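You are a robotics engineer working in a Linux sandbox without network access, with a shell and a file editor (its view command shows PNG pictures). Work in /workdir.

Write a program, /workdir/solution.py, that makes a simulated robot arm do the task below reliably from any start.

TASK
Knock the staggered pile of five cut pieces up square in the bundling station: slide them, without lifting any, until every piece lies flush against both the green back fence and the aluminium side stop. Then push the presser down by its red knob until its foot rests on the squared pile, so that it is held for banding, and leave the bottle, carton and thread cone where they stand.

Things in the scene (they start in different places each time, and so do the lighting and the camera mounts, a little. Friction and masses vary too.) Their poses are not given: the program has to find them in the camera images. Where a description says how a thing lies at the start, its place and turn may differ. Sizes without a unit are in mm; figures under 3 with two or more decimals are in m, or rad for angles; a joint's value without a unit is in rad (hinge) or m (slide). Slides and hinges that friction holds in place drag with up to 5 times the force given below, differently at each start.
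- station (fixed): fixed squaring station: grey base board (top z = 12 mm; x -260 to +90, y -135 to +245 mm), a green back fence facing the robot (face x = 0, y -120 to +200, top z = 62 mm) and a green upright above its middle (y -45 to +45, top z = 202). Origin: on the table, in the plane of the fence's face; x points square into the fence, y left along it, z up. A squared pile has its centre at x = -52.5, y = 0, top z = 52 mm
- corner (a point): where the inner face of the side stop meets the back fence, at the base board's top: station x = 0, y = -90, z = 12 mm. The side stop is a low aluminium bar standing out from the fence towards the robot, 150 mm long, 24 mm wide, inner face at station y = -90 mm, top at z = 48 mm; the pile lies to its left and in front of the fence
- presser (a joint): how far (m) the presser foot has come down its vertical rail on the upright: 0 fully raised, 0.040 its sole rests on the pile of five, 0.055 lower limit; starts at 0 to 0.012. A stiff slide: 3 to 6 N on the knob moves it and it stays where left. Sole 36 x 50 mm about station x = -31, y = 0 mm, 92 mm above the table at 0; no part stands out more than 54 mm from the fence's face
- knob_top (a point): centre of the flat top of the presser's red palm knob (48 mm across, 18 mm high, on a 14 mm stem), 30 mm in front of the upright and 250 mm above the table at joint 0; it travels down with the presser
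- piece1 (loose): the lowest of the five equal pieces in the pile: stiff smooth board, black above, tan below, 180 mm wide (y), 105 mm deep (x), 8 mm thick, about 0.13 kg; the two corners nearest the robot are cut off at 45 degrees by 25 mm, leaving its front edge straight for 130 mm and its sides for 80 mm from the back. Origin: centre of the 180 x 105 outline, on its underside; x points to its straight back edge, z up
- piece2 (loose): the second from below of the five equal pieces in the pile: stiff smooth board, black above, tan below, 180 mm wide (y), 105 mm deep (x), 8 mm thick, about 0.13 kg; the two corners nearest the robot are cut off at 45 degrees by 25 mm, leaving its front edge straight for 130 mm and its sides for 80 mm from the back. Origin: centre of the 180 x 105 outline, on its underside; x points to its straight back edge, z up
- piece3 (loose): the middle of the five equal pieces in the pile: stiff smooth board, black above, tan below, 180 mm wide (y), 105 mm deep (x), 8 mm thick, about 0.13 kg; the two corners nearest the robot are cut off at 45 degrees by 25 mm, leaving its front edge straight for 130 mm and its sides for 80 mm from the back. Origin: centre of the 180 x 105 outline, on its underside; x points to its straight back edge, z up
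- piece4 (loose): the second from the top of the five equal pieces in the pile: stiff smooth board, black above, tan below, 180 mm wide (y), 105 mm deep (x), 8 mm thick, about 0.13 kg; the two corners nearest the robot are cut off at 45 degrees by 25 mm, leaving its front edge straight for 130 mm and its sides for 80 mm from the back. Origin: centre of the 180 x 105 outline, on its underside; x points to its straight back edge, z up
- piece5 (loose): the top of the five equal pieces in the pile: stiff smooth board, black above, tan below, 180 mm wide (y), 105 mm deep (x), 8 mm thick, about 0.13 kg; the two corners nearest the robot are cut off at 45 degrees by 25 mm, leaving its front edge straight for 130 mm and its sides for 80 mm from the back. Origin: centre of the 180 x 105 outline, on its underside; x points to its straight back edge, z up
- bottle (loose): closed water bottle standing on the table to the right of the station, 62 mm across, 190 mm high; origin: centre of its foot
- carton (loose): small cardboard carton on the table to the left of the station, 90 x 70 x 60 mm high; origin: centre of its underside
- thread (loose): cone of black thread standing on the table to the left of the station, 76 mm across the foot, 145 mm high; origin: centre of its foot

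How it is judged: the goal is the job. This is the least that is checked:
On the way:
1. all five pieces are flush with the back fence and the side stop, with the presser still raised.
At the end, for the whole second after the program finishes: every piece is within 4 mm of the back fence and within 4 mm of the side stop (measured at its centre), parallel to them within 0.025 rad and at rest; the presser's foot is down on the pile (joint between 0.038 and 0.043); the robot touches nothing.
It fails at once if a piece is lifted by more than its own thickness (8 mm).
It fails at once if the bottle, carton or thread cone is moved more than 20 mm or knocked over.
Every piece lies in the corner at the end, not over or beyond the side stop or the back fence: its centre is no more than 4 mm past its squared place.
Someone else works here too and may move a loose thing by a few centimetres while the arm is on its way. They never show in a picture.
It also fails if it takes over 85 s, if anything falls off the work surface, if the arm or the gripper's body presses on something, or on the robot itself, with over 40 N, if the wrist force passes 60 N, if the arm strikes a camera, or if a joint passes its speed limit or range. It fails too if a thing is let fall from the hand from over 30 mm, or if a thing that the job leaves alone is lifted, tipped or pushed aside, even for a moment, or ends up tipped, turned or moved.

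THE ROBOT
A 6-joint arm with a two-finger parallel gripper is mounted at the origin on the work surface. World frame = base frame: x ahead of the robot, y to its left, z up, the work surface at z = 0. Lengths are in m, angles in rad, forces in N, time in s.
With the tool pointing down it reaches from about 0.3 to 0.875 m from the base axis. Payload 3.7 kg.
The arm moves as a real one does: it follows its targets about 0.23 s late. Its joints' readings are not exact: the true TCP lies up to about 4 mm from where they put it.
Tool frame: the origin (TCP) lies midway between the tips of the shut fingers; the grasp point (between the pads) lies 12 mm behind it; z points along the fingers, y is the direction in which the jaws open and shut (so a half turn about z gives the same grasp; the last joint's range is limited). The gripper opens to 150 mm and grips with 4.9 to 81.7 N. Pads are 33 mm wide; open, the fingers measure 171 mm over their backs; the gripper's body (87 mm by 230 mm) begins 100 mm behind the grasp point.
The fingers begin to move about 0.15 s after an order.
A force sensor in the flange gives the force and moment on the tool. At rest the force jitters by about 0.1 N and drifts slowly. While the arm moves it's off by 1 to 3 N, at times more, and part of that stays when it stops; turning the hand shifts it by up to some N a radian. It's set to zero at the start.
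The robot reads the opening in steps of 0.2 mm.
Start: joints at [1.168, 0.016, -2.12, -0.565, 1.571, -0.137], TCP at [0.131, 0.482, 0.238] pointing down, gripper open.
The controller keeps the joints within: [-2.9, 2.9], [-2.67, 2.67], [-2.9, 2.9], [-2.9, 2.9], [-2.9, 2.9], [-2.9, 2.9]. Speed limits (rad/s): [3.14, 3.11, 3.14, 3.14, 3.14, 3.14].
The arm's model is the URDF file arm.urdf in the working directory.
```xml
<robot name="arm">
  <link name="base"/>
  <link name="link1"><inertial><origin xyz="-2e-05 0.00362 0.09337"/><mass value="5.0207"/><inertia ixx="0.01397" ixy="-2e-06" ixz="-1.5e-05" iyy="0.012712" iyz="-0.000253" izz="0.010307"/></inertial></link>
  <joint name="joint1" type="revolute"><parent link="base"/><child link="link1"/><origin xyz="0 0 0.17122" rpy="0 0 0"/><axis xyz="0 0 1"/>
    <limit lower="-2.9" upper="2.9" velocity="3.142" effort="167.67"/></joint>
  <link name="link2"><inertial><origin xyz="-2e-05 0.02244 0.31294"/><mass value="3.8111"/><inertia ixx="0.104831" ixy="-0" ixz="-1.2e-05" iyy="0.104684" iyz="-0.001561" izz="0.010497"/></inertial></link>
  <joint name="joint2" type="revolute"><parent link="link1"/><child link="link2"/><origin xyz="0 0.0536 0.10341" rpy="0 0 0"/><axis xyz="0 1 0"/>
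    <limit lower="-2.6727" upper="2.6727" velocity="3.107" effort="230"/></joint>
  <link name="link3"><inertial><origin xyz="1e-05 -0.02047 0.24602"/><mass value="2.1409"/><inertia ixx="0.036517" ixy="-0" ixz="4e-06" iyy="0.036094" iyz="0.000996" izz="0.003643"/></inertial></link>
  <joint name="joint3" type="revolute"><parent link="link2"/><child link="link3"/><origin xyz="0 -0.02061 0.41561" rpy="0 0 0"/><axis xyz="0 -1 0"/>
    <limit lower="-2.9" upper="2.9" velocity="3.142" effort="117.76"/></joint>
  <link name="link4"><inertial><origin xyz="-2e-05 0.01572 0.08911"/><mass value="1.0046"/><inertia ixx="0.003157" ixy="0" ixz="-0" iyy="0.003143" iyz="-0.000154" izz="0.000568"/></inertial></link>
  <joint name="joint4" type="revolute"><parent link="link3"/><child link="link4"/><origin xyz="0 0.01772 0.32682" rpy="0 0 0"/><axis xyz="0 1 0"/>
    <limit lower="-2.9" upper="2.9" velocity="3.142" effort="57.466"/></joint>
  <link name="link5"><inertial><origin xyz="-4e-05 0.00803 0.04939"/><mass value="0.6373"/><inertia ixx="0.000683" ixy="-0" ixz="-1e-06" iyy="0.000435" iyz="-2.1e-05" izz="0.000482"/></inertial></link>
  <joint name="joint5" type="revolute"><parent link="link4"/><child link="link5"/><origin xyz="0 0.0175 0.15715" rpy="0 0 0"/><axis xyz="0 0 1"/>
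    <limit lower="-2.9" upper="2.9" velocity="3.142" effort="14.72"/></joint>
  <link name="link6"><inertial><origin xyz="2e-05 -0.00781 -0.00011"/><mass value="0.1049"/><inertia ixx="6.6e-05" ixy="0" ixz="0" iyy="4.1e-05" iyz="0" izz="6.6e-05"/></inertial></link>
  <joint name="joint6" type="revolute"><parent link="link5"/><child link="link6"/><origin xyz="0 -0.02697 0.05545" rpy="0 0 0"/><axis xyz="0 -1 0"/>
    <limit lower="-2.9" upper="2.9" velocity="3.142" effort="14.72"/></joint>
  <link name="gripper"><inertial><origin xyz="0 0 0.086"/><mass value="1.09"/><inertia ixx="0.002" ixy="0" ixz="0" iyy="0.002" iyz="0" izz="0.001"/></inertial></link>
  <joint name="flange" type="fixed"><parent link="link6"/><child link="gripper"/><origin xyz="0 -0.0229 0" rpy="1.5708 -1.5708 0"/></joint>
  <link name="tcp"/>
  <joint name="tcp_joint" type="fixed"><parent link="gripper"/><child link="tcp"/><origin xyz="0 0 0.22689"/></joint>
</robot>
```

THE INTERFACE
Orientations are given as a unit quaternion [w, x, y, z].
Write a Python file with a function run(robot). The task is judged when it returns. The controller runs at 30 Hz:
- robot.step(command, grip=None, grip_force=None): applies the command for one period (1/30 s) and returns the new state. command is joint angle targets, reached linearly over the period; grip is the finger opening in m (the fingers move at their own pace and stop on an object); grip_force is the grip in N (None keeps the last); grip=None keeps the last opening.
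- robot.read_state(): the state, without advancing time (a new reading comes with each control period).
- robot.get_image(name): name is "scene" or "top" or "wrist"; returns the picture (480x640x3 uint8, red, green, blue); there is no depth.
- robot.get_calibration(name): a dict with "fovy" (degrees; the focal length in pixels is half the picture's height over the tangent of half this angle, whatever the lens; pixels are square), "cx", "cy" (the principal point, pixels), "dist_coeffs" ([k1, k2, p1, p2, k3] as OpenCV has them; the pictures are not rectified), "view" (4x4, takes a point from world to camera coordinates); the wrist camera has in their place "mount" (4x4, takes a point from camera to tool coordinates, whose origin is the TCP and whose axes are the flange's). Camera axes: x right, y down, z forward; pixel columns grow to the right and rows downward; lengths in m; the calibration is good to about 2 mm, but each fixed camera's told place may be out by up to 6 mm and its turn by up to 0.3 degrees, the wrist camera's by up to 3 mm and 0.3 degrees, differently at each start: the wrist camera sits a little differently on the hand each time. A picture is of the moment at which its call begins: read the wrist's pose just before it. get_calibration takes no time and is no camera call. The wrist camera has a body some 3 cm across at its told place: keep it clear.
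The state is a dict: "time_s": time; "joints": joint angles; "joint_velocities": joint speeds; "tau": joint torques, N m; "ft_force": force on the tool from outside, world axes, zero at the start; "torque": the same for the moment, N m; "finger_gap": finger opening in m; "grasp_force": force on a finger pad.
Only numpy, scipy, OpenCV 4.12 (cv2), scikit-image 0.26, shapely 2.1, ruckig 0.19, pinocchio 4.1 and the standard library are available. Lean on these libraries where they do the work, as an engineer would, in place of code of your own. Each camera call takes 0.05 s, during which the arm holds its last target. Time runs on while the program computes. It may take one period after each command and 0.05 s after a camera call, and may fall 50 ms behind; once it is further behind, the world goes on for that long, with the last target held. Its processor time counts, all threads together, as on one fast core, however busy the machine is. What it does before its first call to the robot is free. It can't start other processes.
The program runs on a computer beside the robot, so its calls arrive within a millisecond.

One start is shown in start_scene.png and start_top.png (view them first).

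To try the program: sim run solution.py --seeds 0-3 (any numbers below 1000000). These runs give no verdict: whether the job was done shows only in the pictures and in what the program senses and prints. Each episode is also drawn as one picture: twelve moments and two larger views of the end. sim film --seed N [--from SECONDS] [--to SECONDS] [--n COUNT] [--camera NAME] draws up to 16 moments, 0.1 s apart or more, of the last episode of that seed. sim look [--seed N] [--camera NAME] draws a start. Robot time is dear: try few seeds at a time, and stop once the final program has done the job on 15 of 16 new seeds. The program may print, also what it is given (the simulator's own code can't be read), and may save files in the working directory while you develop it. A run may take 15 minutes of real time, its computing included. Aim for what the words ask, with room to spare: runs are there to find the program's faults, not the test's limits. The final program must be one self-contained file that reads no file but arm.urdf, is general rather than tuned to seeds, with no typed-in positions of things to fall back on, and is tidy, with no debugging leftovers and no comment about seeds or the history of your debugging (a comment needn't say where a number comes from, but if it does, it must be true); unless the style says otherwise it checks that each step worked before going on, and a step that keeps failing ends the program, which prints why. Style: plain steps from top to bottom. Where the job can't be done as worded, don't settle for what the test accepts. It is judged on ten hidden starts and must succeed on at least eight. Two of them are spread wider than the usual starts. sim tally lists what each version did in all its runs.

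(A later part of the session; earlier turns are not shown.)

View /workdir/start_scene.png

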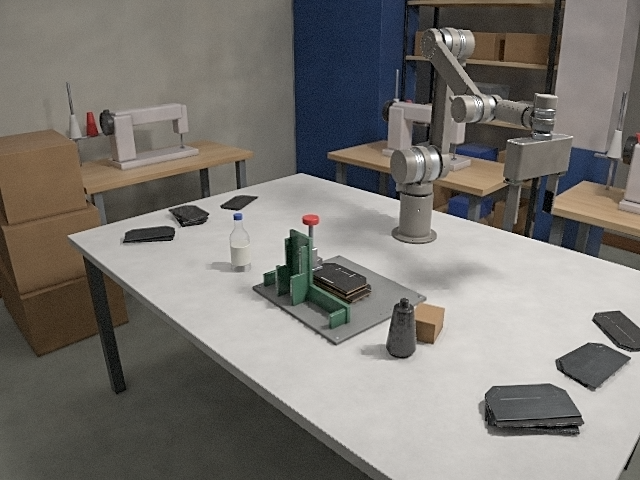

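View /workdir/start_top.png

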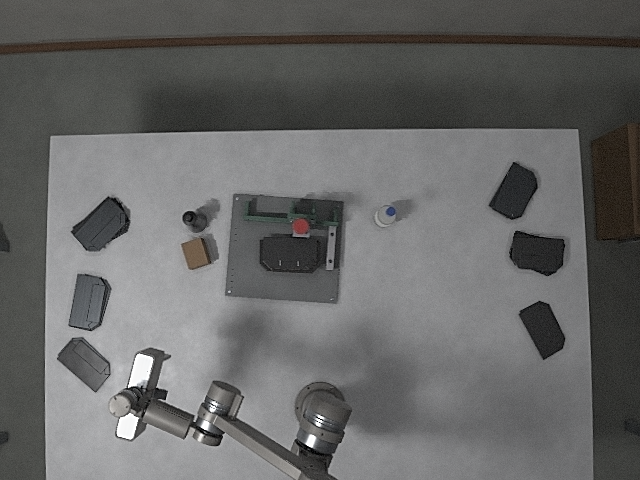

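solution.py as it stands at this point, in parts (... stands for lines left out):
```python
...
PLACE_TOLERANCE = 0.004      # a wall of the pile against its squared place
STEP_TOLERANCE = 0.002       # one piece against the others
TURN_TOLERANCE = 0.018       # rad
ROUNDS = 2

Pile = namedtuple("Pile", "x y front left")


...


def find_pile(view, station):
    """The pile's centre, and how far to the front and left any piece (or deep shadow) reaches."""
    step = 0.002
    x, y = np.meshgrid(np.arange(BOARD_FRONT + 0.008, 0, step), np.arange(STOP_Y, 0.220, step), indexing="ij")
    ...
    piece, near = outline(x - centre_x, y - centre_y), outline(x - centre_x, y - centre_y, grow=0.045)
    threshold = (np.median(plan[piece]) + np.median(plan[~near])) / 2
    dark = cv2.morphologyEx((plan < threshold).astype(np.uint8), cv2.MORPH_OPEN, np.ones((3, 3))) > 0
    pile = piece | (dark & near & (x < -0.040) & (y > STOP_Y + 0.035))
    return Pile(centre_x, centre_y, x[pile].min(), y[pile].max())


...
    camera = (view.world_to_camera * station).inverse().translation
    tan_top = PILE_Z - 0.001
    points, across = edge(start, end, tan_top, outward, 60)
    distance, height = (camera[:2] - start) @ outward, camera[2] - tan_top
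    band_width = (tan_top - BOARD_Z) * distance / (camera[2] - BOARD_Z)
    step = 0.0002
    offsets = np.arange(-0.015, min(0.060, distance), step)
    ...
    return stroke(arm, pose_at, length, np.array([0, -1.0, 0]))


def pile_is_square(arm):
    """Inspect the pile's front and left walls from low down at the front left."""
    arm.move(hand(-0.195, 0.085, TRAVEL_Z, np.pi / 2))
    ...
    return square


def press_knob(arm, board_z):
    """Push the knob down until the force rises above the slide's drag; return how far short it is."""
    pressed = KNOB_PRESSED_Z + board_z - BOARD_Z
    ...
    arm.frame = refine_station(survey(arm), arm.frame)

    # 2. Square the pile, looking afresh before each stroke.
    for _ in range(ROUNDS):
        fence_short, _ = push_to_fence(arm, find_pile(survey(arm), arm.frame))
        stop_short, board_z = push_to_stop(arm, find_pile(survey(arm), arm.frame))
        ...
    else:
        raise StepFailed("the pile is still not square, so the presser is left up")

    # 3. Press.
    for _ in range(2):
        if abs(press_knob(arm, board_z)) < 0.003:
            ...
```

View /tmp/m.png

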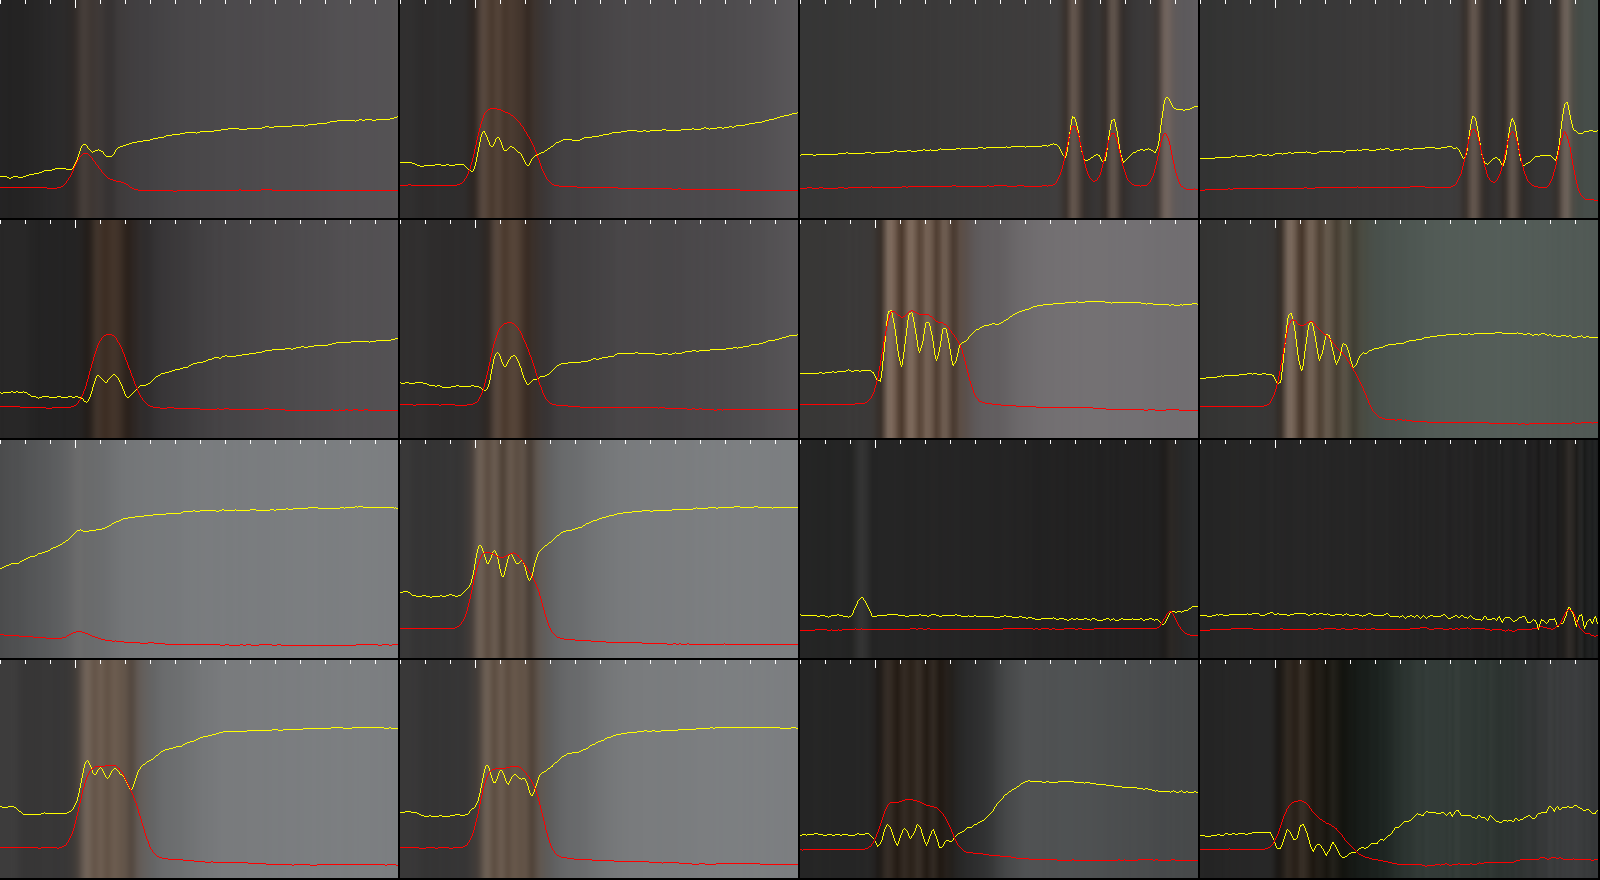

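```bash
cd /workdir; python3 - <<'E'
s=open('solution.py').read()
s=s.replace('Pile = namedtuple("Pile", "x y front left")','Pile = namedtuple("Pile", "y front left")')
s=s.replace('''    pile = piece | (dark & near & (x < -0.040) & (y > STOP_Y + 0.035))
    return Pile(centre_x, centre_y, x[pile].min(), y[pile].max())''','''    pile = piece | (dark & near & (x < -0.055) & (y > STOP_Y + 0.020))
    return Pile(y[pile].mean(), x[pile].min(), y[pile].max())''')
s=s.replace("""The pile's centre, and how far""","""The pile's middle in y, and how far""")
s=s.replace("    distance, height = (camera[:2] - start) @ outward, camera[2] - tan_top\n","    distance = (camera[:2] - start) @ outward\n")
a=s.index('def pile_is_square'); b=s.index('def press_knob')
s=s[:a]+'''def strokes_still_needed(arm):
    """Inspect the pile's front and left walls from low down at the front left."""
    above = hand(-0.195, 0.085, TRAVEL_Z, np.pi / 2)
    arm.gap = 0.0
    arm.move(above)
    view = arm.look_from(hand(-0.195, 0.085, 0.130, np.pi / 2, roll=-0.30), 0.0)
    arm.move(above)
    front, front_step, turn = measure_wall(view, arm.frame, (-DEPTH, -0.055), (-DEPTH, 0.055), (-1, 0))
    left, left_step, _ = measure_wall(view, arm.frame, (-0.075, WIDTH / 2), (-0.040, WIDTH / 2), (0, 1))
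    print(f"pile: front {1000 * front:.1f} mm out, steps {1000 * front_step:.1f} mm; "
          f"left {1000 * left:.1f} mm out, steps {1000 * left_step:.1f} mm; turn {turn:.3f} rad")
    needed = []
    if abs(front) > PLACE_TOLERANCE or front_step > STEP_TOLERANCE or abs(turn) > TURN_TOLERANCE:
        needed.append(push_to_fence)
    if abs(left) > PLACE_TOLERANCE or left_step > STEP_TOLERANCE:
        needed.append(push_to_stop)
    return needed


'''+s[b:]
a=s.index('    for _ in range(ROUNDS)'); b=s.index('    # 3. Press')
s=s[:a]+'''    needed = [push_to_fence, push_to_stop]
    while needed:
        if arm.state["time_s"] > LAST_STROKE_TIME:
            raise StepFailed("the pile is still not square, so the presser is left up")
        for push in needed:
            short, board_z = push(arm, find_pile(survey(arm), arm.frame))
            print(f"{push.__name__}: ended {1000 * short:.1f} mm short at {arm.state['time_s']:.0f} s")
        needed = strokes_still_needed(arm)

'''+s[b:]
s=s.replace("ROUNDS = 2","LAST_STROKE_TIME = 60.0      # s, later strokes would leave no time to press")
open('solution.py','w').write(s)
E
cat > dev/wrap.py <<'E'
exec(open('/workdir/solution.py').read())
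import pickle
_run=run; REC=dict(views=[],log=[],tops=[])
_look=Arm.look_from; _cmd=Arm.command
def look(self,goal,gap):
    v=_look(self,goal,gap); REC['views'].append((self.state['time_s'],gap,v.image,self.robot.get_calibration('wrist'),v.world_to_camera.homogeneous)); return v
def cmd(self,goal):
    _cmd(self,goal); REC['frame']=self.frame.homogeneous
    REC['log'].append(np.r_[self.state['time_s'],goal.translation,self.position(),self.force(),self.joints,self.state['finger_gap']])
Arm.look_from=look; Arm.command=cmd
_fp=find_pile
def find_pile(v,s):
    p=_fp(v,s); print('   pile',np.round(np.array(p)*1e3)); return p
def run(robot):
    REC['top']=(robot.get_image('top'),robot.get_calibration('top'))
    _run(robot)
    L=np.array(REC['log']); REC['log']=L
    print('   station',REC['frame'][:2,3].round(3),'minq3',L[:,12].min().round(2),'q6',L[:,15].min().round(2))
    pickle.dump(REC,open('dev/r_%d.pkl'%int(REC['frame'][0,3]*1e5),'wb'))
E
sim run dev/wrap.py --seeds 1,6,7
```

```text
seed 1: ran (49.7 s)
  peaks (forces smoothed over 0.04 s; joint_speed as a share of its limit): {'wrist_N': 29.09, 'joint_speed': 0.63}
  printed:
       pile [  40. -172.  142.]
    push_to_fence: ended -1.4 mm short at 18 s
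       pile [  53. -106.  150.]
    push_to_stop: ended 5.1 mm short at 33 s
    pile: front -0.9 mm out, steps 0.3 mm; left 1.3 mm out, steps 0.2 mm; turn 0.011 rad
    presser: stopped 1.2 mm short at 19 N
    done: the pile is square and held
       station [0.616 0.131] minq3 -2.66 q6 -1.65
seed 6: ran (49.17 s)
  peaks (forces smoothed over 0.04 s; joint_speed as a share of its limit): {'wrist_N': 27.96, 'joint_speed': 0.69}
  printed:
       pile [  58. -148.  168.]
    push_to_fence: ended 1.3 mm short at 17 s
       pile [  66. -108.  166.]
    push_to_stop: ended 4.8 mm short at 33 s
    pile: front -1.4 mm out, steps 0.3 mm; left 2.0 mm out, steps 0.2 mm; turn 0.016 rad
    presser: stopped 1.4 mm short at 18 N
    done: the pile is square and held
       station [ 0.571 -0.111] minq3 -2.74 q6 -1.84
seed 7: ran (51.0 s)
  peaks (forces smoothed over 0.04 s; joint_speed as a share of its limit): {'wrist_N': 26.61, 'joint_speed': 0.69}
  printed:
       pile [  45. -190.  162.]
    push_to_fence: ended 0.0 mm short at 19 s
       pile [  39. -148.  156.]
    push_to_stop: ended 3.7 mm short at 34 s
    pile: front 0.4 mm out, steps 0.9 mm; left 1.5 mm out, steps 0.8 mm; turn 0.013 rad
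    presser: stopped 1.0 mm short at 18 N
    done: the pile is square and held
       station [0.581 0.053] minq3 -2.75 q6 -1.49
seed 1 drawn, picture: /workdir/pics/film_32_1.png
seed 6 drawn, picture: /workdir/pics/film_32_6.png
seed 7 drawn, picture: /workdir/pics/film_32_7.png
3 run
```

View /workdir/pics/film_32_7.png

```bash
cd /workdir; cat > dev/show.py <<'E'
import sys,glob,pickle,os; sys.path.insert(0,'.')
from solution import *
fs=sorted(glob.glob('dev/r_*.pkl'),key=os.path.getmtime)[-int(sys.argv[1]):]
rows=[]
for f in fs:
    R=pickle.load(open(f,'rb')); print(f,[round(v[0],1) for v in R['views']])
    rows.append(np.hstack([v[2][:420,150:,::-1] for v in R['views'][:4]]))
cv2.imwrite('/tmp/m.png',np.vstack(rows))
np.set_printoptions(precision=1,suppress=True,linewidth=150)
L=R['log']; 
if len(sys.argv)>2:
  for r in L[::6]: print(round(r[0],1),r[1:4]*1e3,r[4:7]*1e3,r[7:10])
E
python3 dev/show.py 3 1
```

View /tmp/m.png

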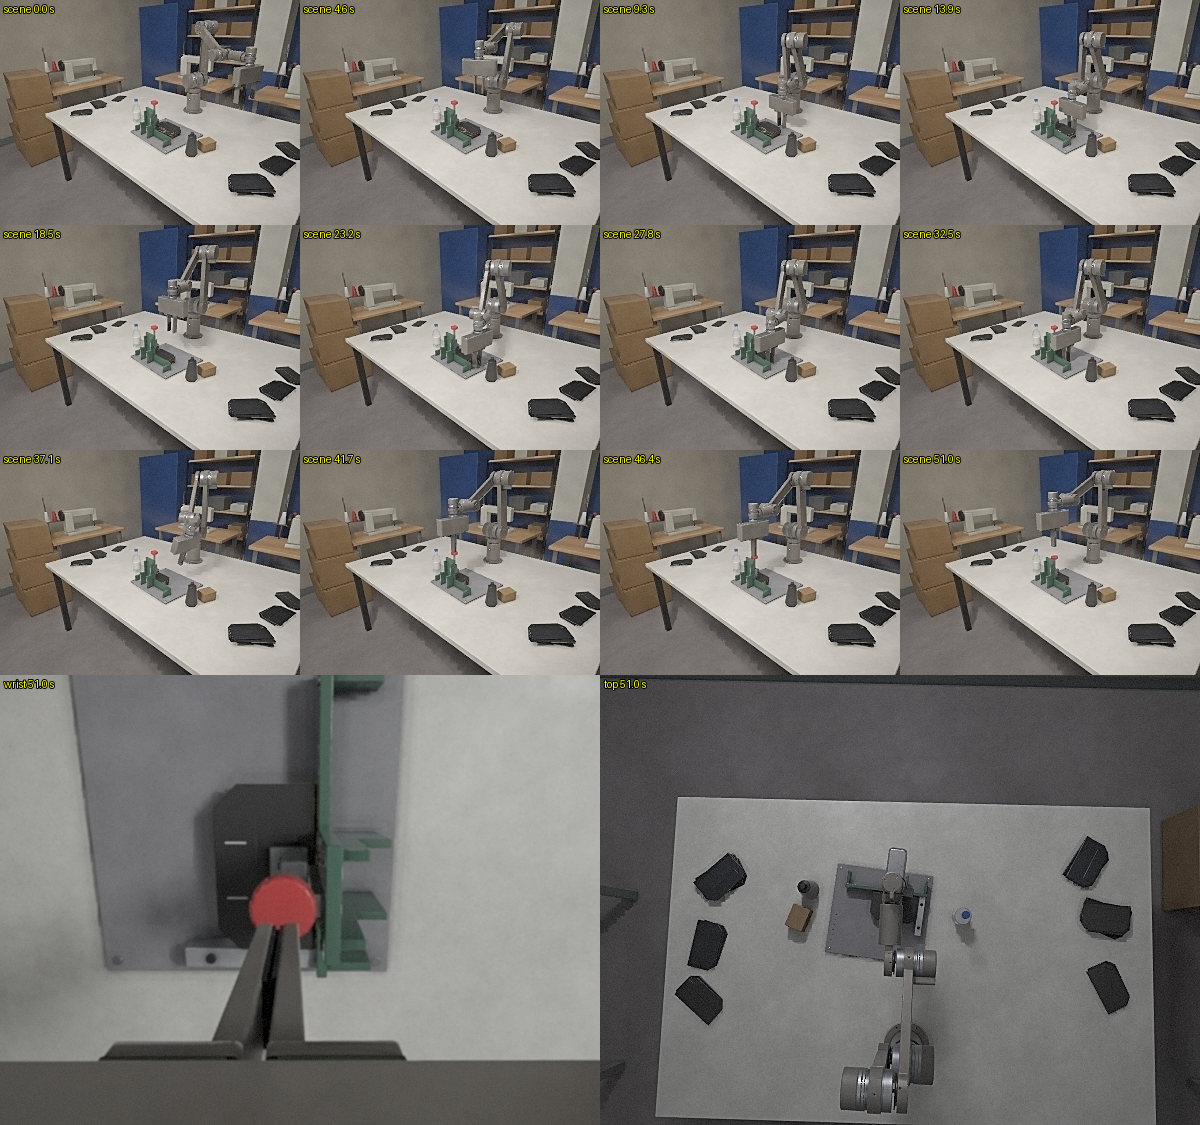

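```text
dev/r_57122.pkl [2.8, 3.7, 19.1, 35.2]
dev/r_58123.pkl [2.5, 3.4, 20.8, 36.9]
dev/r_61585.pkl [2.4, 3.5, 20.1, 35.4]
0.1 [-415.6  414.2  238.3] [-415.7  414.3  238.4] [-0.1  0.  -0.2]
0.3 [-405.7  401.6  239.7] [-414.9  413.9  239. ] [-0.4  0.4  0.3]
0.5 [-368.2  354.2  244.9] [-402.5  398.6  240.5] [-2.2  3.2  0.7]
0.7 [-318.9  291.8  251.8] [-367.8  356.8  245.4] [-0.9  2.2 -3. ]
0.9 [-269.5  229.3  258.7] [-321.1  300.   252.2] [-1.3  1.4 -1. ]
1.1 [-220.1  166.7  265.5] [-272.9  238.7  258.1] [-1.1  1.7 -0.8]
1.3 [-170.7  104.2  272.4] [-223.8  176.8  265.9] [2.  0.6 1.3]
1.5 [-129.8   52.4  278.1] [-175.4  115.3  273. ] [0.6 2.4 0.4]
1.7 [-116.2   35.3  280. ] [-137.6   65.2  278.2] [ 1.5  1.5 -0.5]
1.9 [-116.   35.  280.] [-121.4   42.2  280.1] [ 2.6  1.  -0.3]
2.1 [-116.   35.  280.] [-117.5   37.1  280.2] [ 0.6  1.8 -0.3]
2.3 [-116.   35.  280.] [-116.5   35.8  280.1] [ 0.8  1.5 -0.3]
2.6 [-117.7   47.   280.3] [-118.2   50.2  280.4] [-0.3  0.6  0.1]
2.8 [-116.    35.3  280. ] [-117.5   45.4  280.2] [0.  0.9 1.2]
3.0 [-116.   35.  280.] [-116.6   37.7  279.8] [-0.6  0.   0.2]
3.2 [-116.   35.  280.] [-116.4   35.6  279.8] [0.3 0.5 0.5]
3.4 [-116.   35.  280.] [-116.1   35.2  280. ] [0.1 0.1 0.3]
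3.6 [-116.9   35.3  280. ] [-116.    35.1  280. ] [ 0.4  0.1 -0.1]
3.8 [-127.3   38.6  280. ] [-117.3   35.1  279.7] [ 0.3 -0.1 -1.1]
4.0 [-147.9   45.1  280. ] [-127.2   37.9  279.6] [ 0.4  0.2 -1.2]
4.2 [-169.8   52.   280. ] [-145.    43.8  280.3] [ 0.2 -2.7 -1.1]
4.4 [-191.7   58.9  280. ] [-166.1   50.6  280.4] [-1.3 -2.5  0.5]
4.6 [-212.4   65.5  280. ] [-187.8   57.5  280.6] [ 0.3 -2.2 -0.1]
4.8 [-222.7   68.7  280. ] [-207.2   63.7  280.7] [-3.3 -1.5  0.4]
5.0 [-223.5   69.   279.6] [-218.1   67.1  280.7] [-4.  -1.6  0.6]
5.2 [-223.5   69.   256.8] [-221.7   68.2  278.1] [-3.2  0.1  0.7]
5.4 [-223.5   69.   190. ] [-220.6   68.8  254.7] [-4.2 -1.9  0. ]
5.6 [-223.5   69.   110. ] [-217.6   69.   194.3] [-2.7  0.   1. ]
5.8 [-223.5   69.    43.6] [-216.3   69.   117.9] [-3.4 -1.2  0.2]
6.0 [-223.5   69.    21.4] [-220.6   68.8   54.3] [-4.2 -2.6  0.8]
6.2 [-223.5   69.    21. ] [-223.8   68.7   27.5] [-4.4 -0.1 -0.4]
6.4 [-223.5   69.    21. ] [-223.1   68.7   22.8] [-4.  -0.4  0.4]
6.6 [-223.5   69.    21. ] [-222.9   68.9   22.1] [-3.8 -1.1  0.1]
6.8 [-223.5   69.    20.3] [-223.2   69.    21.4] [ 0.   0.1 -0.3]
7.0 [-223.5   69.    19.3] [-223.4   69.    20.5] [ 0.8 -0.  -0.1]
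7.2 [-223.5   69.    18.3] [-223.5   69.    19.4] [ 0.1 -0.5 -0.1]
7.4 [-223.5   69.    17.3] [-223.5   69.    18.4] [ 0.1 -0.2  0.5]
7.6 [-223.5   69.    16.3] [-223.5   69.    17.4] [-0.2  0.1  0.1]
7.8 [-223.5   69.    15.3] [-223.5   69.    16.4] [-0.2 -0.1  0.4]
8.0 [-223.5   69.    14.3] [-223.5   69.    15.4] [ 0.2 -0.6  0.4]
8.2 [-223.5   69.    13.3] [-223.5   69.    14.4] [0.4 0.2 0.1]
8.4 [-223.5   69.    12.3] [-223.5   69.    13.4] [0.1 0.1 0.2]
8.6 [-219.5   69.    15.5] [-223.5   69.    13.4] [0.3 0.1 1.5]
8.8 [-213.5   69.    15.5] [-220.1   69.2   14.6] [-0.7 -0.3  0.2]
9.0 [-207.5   69.    15.5] [-214.2   69.4   15.3] [-0.3 -0.7 -1. ]
9.2 [-201.5   69.    15.5] [-208.2   69.2   15.4] [-0.   0.1  0.1]
9.4 [-195.5   69.    15.5] [-202.2   69.    15.4] [-0.4 -0.1 -0.5]
9.6 [-189.5   69.    15.5] [-196.2   69.    15.4] [-0.6  0.1 -0.3]
9.8 [-183.5   69.    15.5] [-190.2   69.    15.4] [-0.7 -0.3 -0.1]
10.0 [-177.5   69.    15.5] [-184.2   69.    15.5] [-0.3 -0.4 -0.6]
10.2 [-171.5   69.    15.5] [-178.3   69.    15.5] [-0.9 -0.6 -0.5]
10.4 [-165.5   69.    15.5] [-172.1   69.    15.9] [-1.2 -0.1 -0.3]
10.6 [-159.6   69.    15.5] [-165.9   69.    15.9] [-2.  -0.3  0.6]
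10.8 [-154.5   69.    15.5] [-160.2   69.    15.7] [-2.4  0.4  1.6]
11.0 [-150.2   69.    15.5] [-155.2   69.    15.5] [-2.4  0.1  2. ]
11.2 [-146.5   69.    15.5] [-150.8   69.    15.5] [-2.7 -0.4  1.6]
11.4 [-143.3   69.    15.5] [-147.    69.    15.5] [-2.9 -0.5  1.3]
11.6 [-140.7   69.    15.5] [-143.8   69.    15.5] [-2.6 -0.3  1.5]
11.8 [-138.4   69.    15.5] [-141.1   69.    15.5] [-2.6 -0.6  1.6]
12.0 [-136.5   69.    15.5] [-138.8   69.    15.5] [-2.2 -1.   1.9]
12.2 [-134.8   69.    15.5] [-136.8   69.    15.5] [-3.   0.1  2. ]
12.4 [-133.4   69.    15.5] [-135.1   69.    15.5] [-3.1 -0.8  2.4]
12.6 [-132.2   69.    15.5] [-133.6   69.    15.5] [-3.   0.2  3.1]
12.8 [-131.2   69.    15.5] [-132.4   69.    15.5] [-3.   0.   2.2]
13.0 [-130.4   69.    15.5] [-131.4   69.    15.5] [-3.1 -0.1  2.9]
13.2 [-129.6   69.    15.5] [-130.5   69.    15.5] [-3.2 -0.2  2.7]
13.4 [-128.8   69.    15.5] [-129.7   69.    15.5] [-3.1  0.1  2.8]
13.6 [-128.    69.    15.5] [-128.9   69.    15.5] [-3.2 -0.4  2.3]
13.8 [-127.2   69.    15.5] [-128.1   69.    15.5] [-2.5 -0.2  2.1]
14.0 [-126.4   69.    15.5] [-127.3   69.    15.5] [-2.8  0.5  2. ]
14.2 [-125.6   69.    15.5] [-126.5   69.    15.5] [-2.8  0.2  2.6]
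14.4 [-124.8   69.    15.5] [-125.7   69.    15.5] [-3.3  0.3  1.9]
14.6 [-124.    69.    15.5] [-124.9   69.    15.5] [-3.  -0.1  2.1]
14.8 [-123.2   69.    15.5] [-124.1   69.    15.5] [-3.   0.3  2.4]
15.0 [-122.4   69.    15.5] [-123.3   69.    15.5] [-3.3 -0.1  2.5]
15.2 [-121.6   69.    15.5] [-122.5   69.    15.5] [-3.6  0.1  2.5]
15.4 [-120.8   69.    15.5] [-121.7   69.    15.5] [-3.2 -0.3  2.8]
15.6 [-120.    69.    15.5] [-120.9   69.    15.5] [-3.5 -0.5  1.8]
15.8 [-119.2   69.    15.5] [-120.5   69.    15.4] [-7.7  0.2  5.8]
16.0 [-118.6   69.    15.5] [-120.2   69.    15.3] [-11.4  -0.8   8. ]
16.2 [-118.3   69.    15.5] [-120.1   69.    15.2] [-19.3  -1.   18.9]
16.4 [-118.3   69.    15.5] [-120.1   69.    15.1] [-20.7  -1.   20.1]
16.6 [-126.2   69.    15.5] [-120.1   69.    15.1] [-7.6 -0.6  5.6]
16.8 [-133.3   69.    15.5] [-125.9   68.8   14.5] [ 0.2  0.3 -1.6]
17.0 [-133.3   69.    26. ] [-131.9   68.6   15.3] [ 0.1 -0.6 -0.9]
17.2 [-133.3   69.    79.6] [-134.4   68.5   28.9] [ 0.1 -0.5 -2.6]
17.4 [-133.3   69.   158.8] [-132.9   68.5   76.7] [-0.8 -0.4 -2.2]
17.6 [-133.3   69.   235.3] [-129.3   68.7  149.2] [-1.1 -0.6 -1.2]
17.8 [-133.3   69.   276. ] [-128.1   68.7  221.8] [0.4 0.9 0.3]
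18.0 [-133.3   69.   280. ] [-130.1   68.6  265.1] [0.3 0.8 0.1]
18.2 [-132.6   67.6  280. ] [-132.7   68.6  276.4] [-0.3 -0.6 -0. ]
18.4 [-129.9   62.3  280. ] [-132.8   67.9  278.3] [-0.1 -0.2 -0.8]
18.6 [-126.4   55.4  280. ] [-130.6   63.3  279.9] [ 1.  -0.3 -0.6]
18.8 [-122.9   48.5  280. ] [-127.4   57.   280.1] [0.9 0.  0.5]
19.0 [-119.4   41.6  280. ] [-123.9   50.2  280.1] [ 1.5 -0.1 -0.1]
19.2 [-116.7   36.4  280. ] [-120.5   43.4  280.1] [ 4.6 -1.5 -0.5]
19.4 [-116.   35.  280.] [-118.    38.4  280. ] [ 3.8  0.2 -0.4]
19.6 [-116.   35.  280.] [-117.    36.4  280. ] [ 3.6  0.6 -0.6]
19.8 [-116.   35.  280.] [-116.3   35.6  280.1] [ 3.9  0.3 -1. ]
20.0 [-116.   35.  280.] [-116.1   35.2  280. ] [ 3.7  0.3 -0.6]
20.3 [-113.6   40.7  280. ] [-115.9   35.1  280. ] [-0.4 -0.  -0.2]
20.5 [-96.1  83.1 280. ] [-111.7   44.1  280.3] [ 0.1 -1.8 -0.9]
20.7 [-67.7 151.5 280. ] [-94.5  83.2 280.7] [-1.5 -1.6  1.5]
20.9 [-49.5 195.2 280. ] [-69.6 141.3 280.7] [-1.7 -2.   0. ]
21.1 [-46.9 201.5 280. ] [-53.3 183.6 279.7] [ 0.2 -0.3 -0.4]
21.3 [-46.9 201.5 269.5] [-48.6 197.1 279.2] [1.  0.2 0.2]
21.5 [-46.9 201.5 215.9] [-45.7 200.4 266.9] [0.4 0.  0.7]
21.7 [-46.9 201.5 136.7] [-44.1 201.4 217.8] [ 2.1 -0.5  2.6]
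21.9 [-46.9 201.5  61.4] [-43.4 201.7 144.7] [-1.  -1.1  0.8]
22.1 [-46.9 201.5  24. ] [-45.  201.3  73.7] [ 1.4 -0.3 -0.7]
22.3 [-46.9 201.5  21. ] [-47.3 200.7  33.7] [ 1.  -0.5  0.6]
22.5 [-46.9 201.5  21. ] [-46.5 201.2  24.6] [ 0.8 -0.4  0.7]
22.7 [-46.9 201.5  21. ] [-46.3 201.6  22.7] [ 0.5 -0.1  1.2]
22.9 [-46.9 201.5  20.7] [-46.7 201.6  21.6] [0.3 0.4 0.1]
23.1 [-46.9 201.5  19.7] [-46.8 201.5  20.8] [0.3 0.9 0. ]
23.3 [-46.9 201.5  18.7] [-46.9 201.5  19.8] [-0.1  0.8  0.4]
23.5 [-46.9 201.5  17.7] [-46.9 201.5  18.8] [0.1 0.1 0.3]
23.7 [-46.9 201.5  16.7] [-46.9 201.5  17.8] [ 0.2  0.5 -0.4]
23.9 [-46.9 201.5  15.7] [-46.9 201.5  16.8] [ 0.4  0.2 -0.2]
24.1 [-46.9 201.5  14.7] [-46.9 201.5  15.8] [ 0.2 -0.1 -0.7]
24.3 [-46.9 201.5  13.7] [-46.9 201.5  14.8] [-0.1 -0.  -0. ]
24.5 [-46.9 200.5  16.4] [-46.8 201.5  14.3] [-5.7 -1.3  8. ]
24.7 [-46.8 194.5  16.4] [-47.2 200.6  14.6] [ 0.1  0.8 -0.4]
24.9 [-46.6 188.5  16.4] [-47.2 195.2  15.6] [ 0.2 -0.2 -0.5]
25.1 [-46.5 182.5  16.4] [-47.  189.1  16. ] [ 1.1  0.7 -0.3]
25.3 [-46.4 176.5  16.4] [-46.6 183.1  16.3] [ 0.7  0.6 -0.4]
25.5 [-46.3 170.5  16.4] [-46.4 177.1  16.3] [-0.1  0.1 -1.1]
25.7 [-46.2 164.5  16.4] [-46.3 171.2  16.4] [ 0.6  0.2 -1. ]
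25.9 [-46.  158.5  16.4] [-46.2 165.2  16.4] [ 0.1  0.8 -1.2]
26.1 [-45.9 152.5  16.4] [-46.1 159.4  16.4] [ 0.5  1.  -0.8]
26.3 [-45.8 146.5  16.4] [-46.  153.4  16.4] [-0.2  1.4 -1. ]
26.5 [-45.7 141.1  16.4] [-45.9 147.5  16.4] [-0.8  2.3 -0.8]
26.7 [-45.6 136.5  16.4] [-45.8 142.1  16.4] [-1.3  2.4  0.6]
26.9 [-45.5 132.6  16.4] [-45.7 137.4  16.3] [-1.9  2.6  0.3]
27.1 [-45.5 129.3  16.4] [-45.7 133.3  16.3] [-2.1  2.4  0.3]
27.3 [-45.4 126.5  16.4] [-45.6 129.9  16.3] [-2.8  2.3 -0.4]
27.5 [-45.4 124.1  16.4] [-45.5 126.9  16.3] [-2.5  2.3 -0.7]
27.7 [-45.3 122.1  16.4] [-45.5 124.4  16.3] [-2.6  2.1 -0.2]
27.9 [-45.3 120.3  16.4] [-45.4 122.9  16.3] [-1.5  5.3 -1.4]
28.1 [-45.2 118.9  16.4] [-45.4 121.2  16.3] [-1.6  5.5 -1.2]
28.3 [-45.2 117.6  16.4] [-45.4 119.8  16.3] [-1.6  5.4 -1.4]
28.5 [-45.2 116.5  16.4] [-45.4 118.5  16.3] [-2.1  5.3 -1. ]
28.7 [-45.2 115.6  16.4] [-45.4 117.5  16.3] [-2.3  6.2 -1.6]
28.9 [-45.2 114.8  16.4] [-45.4 116.6  16.3] [-2.4  5.7 -1.2]
29.1 [-45.2 114.   16.4] [-45.4 115.8  16.3] [-2.   6.  -1.1]
29.3 [-45.1 113.2  16.4] [-45.4 115.   16.3] [-2.2  6.6 -1.3]
29.5 [-45.1 112.4  16.4] [-45.4 114.2  16.3] [-2.7  6.6 -0.9]
29.7 [-45.1 111.6  16.4] [-45.4 113.4  16.3] [-2.3  6.5 -0.9]
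29.9 [-45.1 110.8  16.4] [-45.4 112.7  16.3] [-2.9  6.7 -0.8]
30.1 [-45.1 110.   16.4] [-45.4 111.9  16.3] [-3.5  6.5 -0.3]
30.3 [-45.1 109.3  16.4] [-45.4 111.5  16.3] [-3.   8.3 -1. ]
30.5 [-45.  108.6  16.4] [-45.4 111.6  16.3] [-2.2 11.2 -1.8]
30.7 [-45.  108.2  16.4] [-45.4 111.6  16.4] [-1.5 13.4 -2.3]
30.9 [-45.  107.8  16.4] [-45.4 111.6  16.4] [-1.4 14.5 -2.1]
31.1 [-45.  107.6  16.4] [-45.5 111.6  16.4] [-1.2 15.9 -2.9]
31.3 [-45.  107.4  16.4] [-45.5 111.6  16.4] [-1.4 16.1 -2.9]
31.5 [-45.  107.3  16.4] [-45.5 111.6  16.4] [-1.2 17.3 -2.8]
31.7 [-45.2 117.5  16.4] [-45.5 111.6  16.4] [-0.2 12.8 -3.5]
31.9 [-45.3 122.2  16.4] [-44.2 114.4  17.6] [-0.5 -0.3 -0.7]
32.1 [-45.3 122.2  32.6] [-45.3 119.9  17.5] [-0.1 -0.4 -2.1]
32.3 [-45.3 122.2  93.2] [-46.6 121.3  34.8] [-0.3 -0.2 -2.4]
32.5 [-45.3 122.2 173.1] [-44.5 121.8  89. ] [-1.8  0.8 -2.9]
32.7 [-45.3 122.2 246. ] [-41.9 122.2 163.4] [-0.8 -0.4 -0.7]
32.9 [-45.3 122.2 278.3] [-41.1 122.3 232.7] [0.6 1.3 1.6]
33.1 [-45.7 122.1 280. ] [-42.8 122.1 269.1] [-0.8 -0.7 -0.1]
33.3 [-67.8 116.6 280. ] [-47.2 121.7 276.9] [ 1.7 -0.6 -0.3]
33.5 [-128.7  101.5  280. ] [-72.6 116.2 278.1] [ 0.4  0.9 -1.1]
33.7 [-182.3   88.1  280. ] [-124.7  102.9  280. ] [1.1 1.7 0.7]
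33.9 [-195.   85.  280.] [-171.    91.4  281.5] [-1.4 -1.  -0.1]
34.1 [-195.    85.   273.8] [-189.3   86.9  280.7] [-0.1  0.1 -0.7]
34.3 [-195.    85.   228.5] [-192.5   84.6  270.7] [-1.1 -0.7  1.1]
34.5 [-195.    85.   163.2] [-192.2   84.4  229.2] [ 0.5 -0.1  0.6]
34.7 [-195.    85.   131.6] [-193.7   85.   171.7] [ 0.2 -0.5 -0.3]
34.9 [-195.   85.  130.] [-195.8   85.1  139. ] [-0.2 -0.4 -1.8]
35.1 [-195.   85.  130.] [-194.8   85.   132.5] [-0.1  0.5  0.3]
35.3 [-195.   85.  130.] [-194.6   84.9  131.3] [-0.3  0.8  0.4]
35.5 [-195.    85.   130.4] [-194.8   85.   130.4] [-0.1 -0.6 -0. ]
35.7 [-195.    85.   153.2] [-196.1   85.3  131.1] [-0.3 -0.2 -1.1]
35.9 [-195.    85.   215.4] [-196.3   85.7  154.5] [ 0.3  0.2 -0.9]
36.1 [-195.    85.   268.6] [-193.4   85.8  207.9] [ 0.5 -0.6 -0.9]
36.3 [-195.   85.  280.] [-192.2   85.   257. ] [ 0.2 -1.9 -1.1]
36.5 [-189.5   82.2  280. ] [-193.8   84.8  274.9] [ 0.2 -0.6 -1.5]
36.7 [-148.7   61.2  280. ] [-185.6   80.5  279.2] [-1.1  0.2 -0.8]
36.9 [-81.7  26.6 280. ] [-148.    61.7  280.4] [-0.7  1.4 -0.9]
37.1 [-37.3   3.8 280. ] [-89.8  32.5 281.2] [-0.2 -1.4 -2.2]
37.3 [-30.   0. 280.] [-48.2  10.  279.6] [ 0.  0. -1.]
37.5 [-30.   -0.  271.4] [-34.5   2.4 278.8] [ 0.5 -0.9 -0.3]
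37.7 [-30.   -0.  259.4] [-30.7   0.8 271.8] [ 0.7  0.1 -0.8]
37.9 [-30.    0.  259.4] [-30.7   0.4 261.8] [-0.  -0.3 -0.7]
38.1 [-30.    0.  259.4] [-30.    0.1 260.3] [ 0.6 -0.7 -0.9]
38.3 [-30.    0.  259.4] [-30.    0.  259.7] [ 0.5 -0.8 -0.6]
38.5 [-30.   -0.  258.1] [-29.9   0.  259.4] [ 0.3  0.  -0. ]
38.7 [-30.   -0.  256.1] [-30.    0.  258.1] [0.3 0.2 0.4]
38.9 [-30.    0.  254.1] [-30.    0.  256.2] [0.1 0.5 0.4]
39.1 [-30.    0.  252.1] [-30.    0.  254.2] [-0.3  0.4  0.2]
39.3 [-30.    0.  250.1] [-30.   -0.  252.3] [-0.3  1.   0.3]
39.5 [-30.1   0.  248.1] [-29.7  -0.  251.7] [-8.4  0.8 10.2]
39.7 [-30.3   0.1 246.1] [-29.7  -0.  249.8] [-7.5  1.7  9.7]
39.9 [-30.4   0.1 244.1] [-29.6  -0.  248. ] [-7.3  0.5  9.8]
40.1 [-30.6   0.1 242.1] [-29.7  -0.  246.1] [-6.4  1.   9.9]
40.3 [-30.7   0.1 240.1] [-29.7  -0.  244.2] [-6.2  0.8  9.6]
40.5 [-30.8   0.1 238.1] [-29.7  -0.  242.4] [-5.3  1.1  9.8]
40.7 [-30.9   0.1 236.1] [-29.7  -0.  240.5] [-4.5  0.3  9.6]
40.9 [-31.    0.2 234.1] [-29.7  -0.  238.5] [-4.1  0.4  9.9]
41.1 [-31.1   0.2 232.1] [-29.6  -0.  236.6] [-3.2  0.5 10.1]
41.3 [-31.1   0.2 230.1] [-29.7  -0.  234.7] [-3.4  0.8 10.4]
41.5 [-31.2   0.2 228.1] [-29.6  -0.  232.8] [-3.6  1.  10.5]
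41.7 [-31.3   0.2 226.1] [-29.6  -0.  230.8] [-3.4  0.8 10.4]
41.9 [-31.3   0.2 224.1] [-29.6  -0.  228.9] [-2.6  0.8 10.4]
42.1 [-31.4   0.2 222.1] [-29.6  -0.  226.9] [-2.6  0.5 10.5]
42.3 [-31.4   0.2 220.5] [-29.6  -0.  225.1] [-1.6  0.6 10.2]
42.5 [-31.5   0.3 219.2] [-29.6  -0.  223.5] [-1.6  0.8  9.5]
42.7 [-31.5   0.3 218.1] [-29.6  -0.  222.2] [-2.1  0.9  9.7]
42.9 [-31.5   0.3 217.3] [-29.6  -0.  221.1] [-2.1  0.2  8.9]
43.1 [-31.6   0.3 216.5] [-29.6  -0.  220.2] [-2.   0.2  9.5]
43.3 [-31.6   0.3 216. ] [-29.6  -0.  219.5] [-1.6  0.7  9.4]
43.5 [-31.6   0.3 215.5] [-29.6  -0.  218.9] [-1.6  0.7  9.4]
43.7 [-31.7   0.3 215.1] [-29.6  -0.  218.5] [-0.7  0.4  9.1]
43.9 [-31.7   0.3 214.7] [-29.6  -0.  218.1] [-0.8 -0.1  9.2]
44.1 [-31.7   0.3 214.3] [-29.6  -0.  217.7] [-0.9  0.1  9.4]
44.3 [-31.7   0.3 213.9] [-29.6  -0.  217.3] [-0.4  0.3  9.2]
44.5 [-31.7   0.3 213.5] [-29.6  -0.  216.9] [-0.2  0.4  9.4]
44.7 [-31.7   0.3 213.1] [-29.6  -0.  216.5] [-0.1 -0.   9.1]
44.9 [-31.7   0.3 212.7] [-29.6  -0.  216.1] [-0.2 -0.2  9.1]
45.1 [-31.7   0.3 212.3] [-29.6  -0.  215.7] [-0.4 -0.1  9.4]
45.3 [-31.8   0.3 211.9] [-29.6  -0.  215.3] [-0.8  0.1  9.3]
45.5 [-31.8   0.3 211.5] [-29.6  -0.  214.9] [-0.1 -0.3  9.3]
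45.7 [-31.8   0.3 211.1] [-29.6  -0.  214.5] [-0.3 -0.7  9. ]
45.9 [-31.8   0.3 210.7] [-29.6  -0.  214.1] [-0.4  0.1  9.4]
46.1 [-31.8   0.3 210.3] [-29.6  -0.  213.7] [-0.9  0.3  9.2]
46.3 [-31.8   0.3 209.9] [-29.6  -0.  213.3] [-0.5  0.1 10. ]
46.5 [-31.8   0.3 209.5] [-29.6  -0.  213. ] [-0.7  0.2  9.7]
46.7 [-31.8   0.3 209.1] [-29.6  -0.  212.6] [-1.8 -0.5 10.9]
46.9 [-31.9   0.3 208.7] [-29.5  -0.  212.6] [-5.1  0.3 15.4]
47.1 [-29.5  -0.1 212.5] [-29.5  -0.  212.6] [-9.   0.6 19.4]
47.3 [-29.6  -0.  223. ] [-29.8  -0.  212.6] [-0.  -0.4  1.3]
47.5 [-29.9  -0.  261.6] [-30.9   0.1 223.2] [ 0.7  0.1 -0.1]
47.7 [-30.   -0.  279.9] [-29.1  -0.1 255.4] [-0.8  2.   0.3]
47.9 [-30.   0. 280.] [-29.3  -0.1 273.8] [ 0.4 -0.3 -0.1]
48.1 [-30.   0. 280.] [-30.2   0.  277.7] [ 0.1 -0.3 -0.5]
48.3 [-30.   0. 280.] [-30.2   0.  279.1] [ 0.1  0.  -0.1]
```

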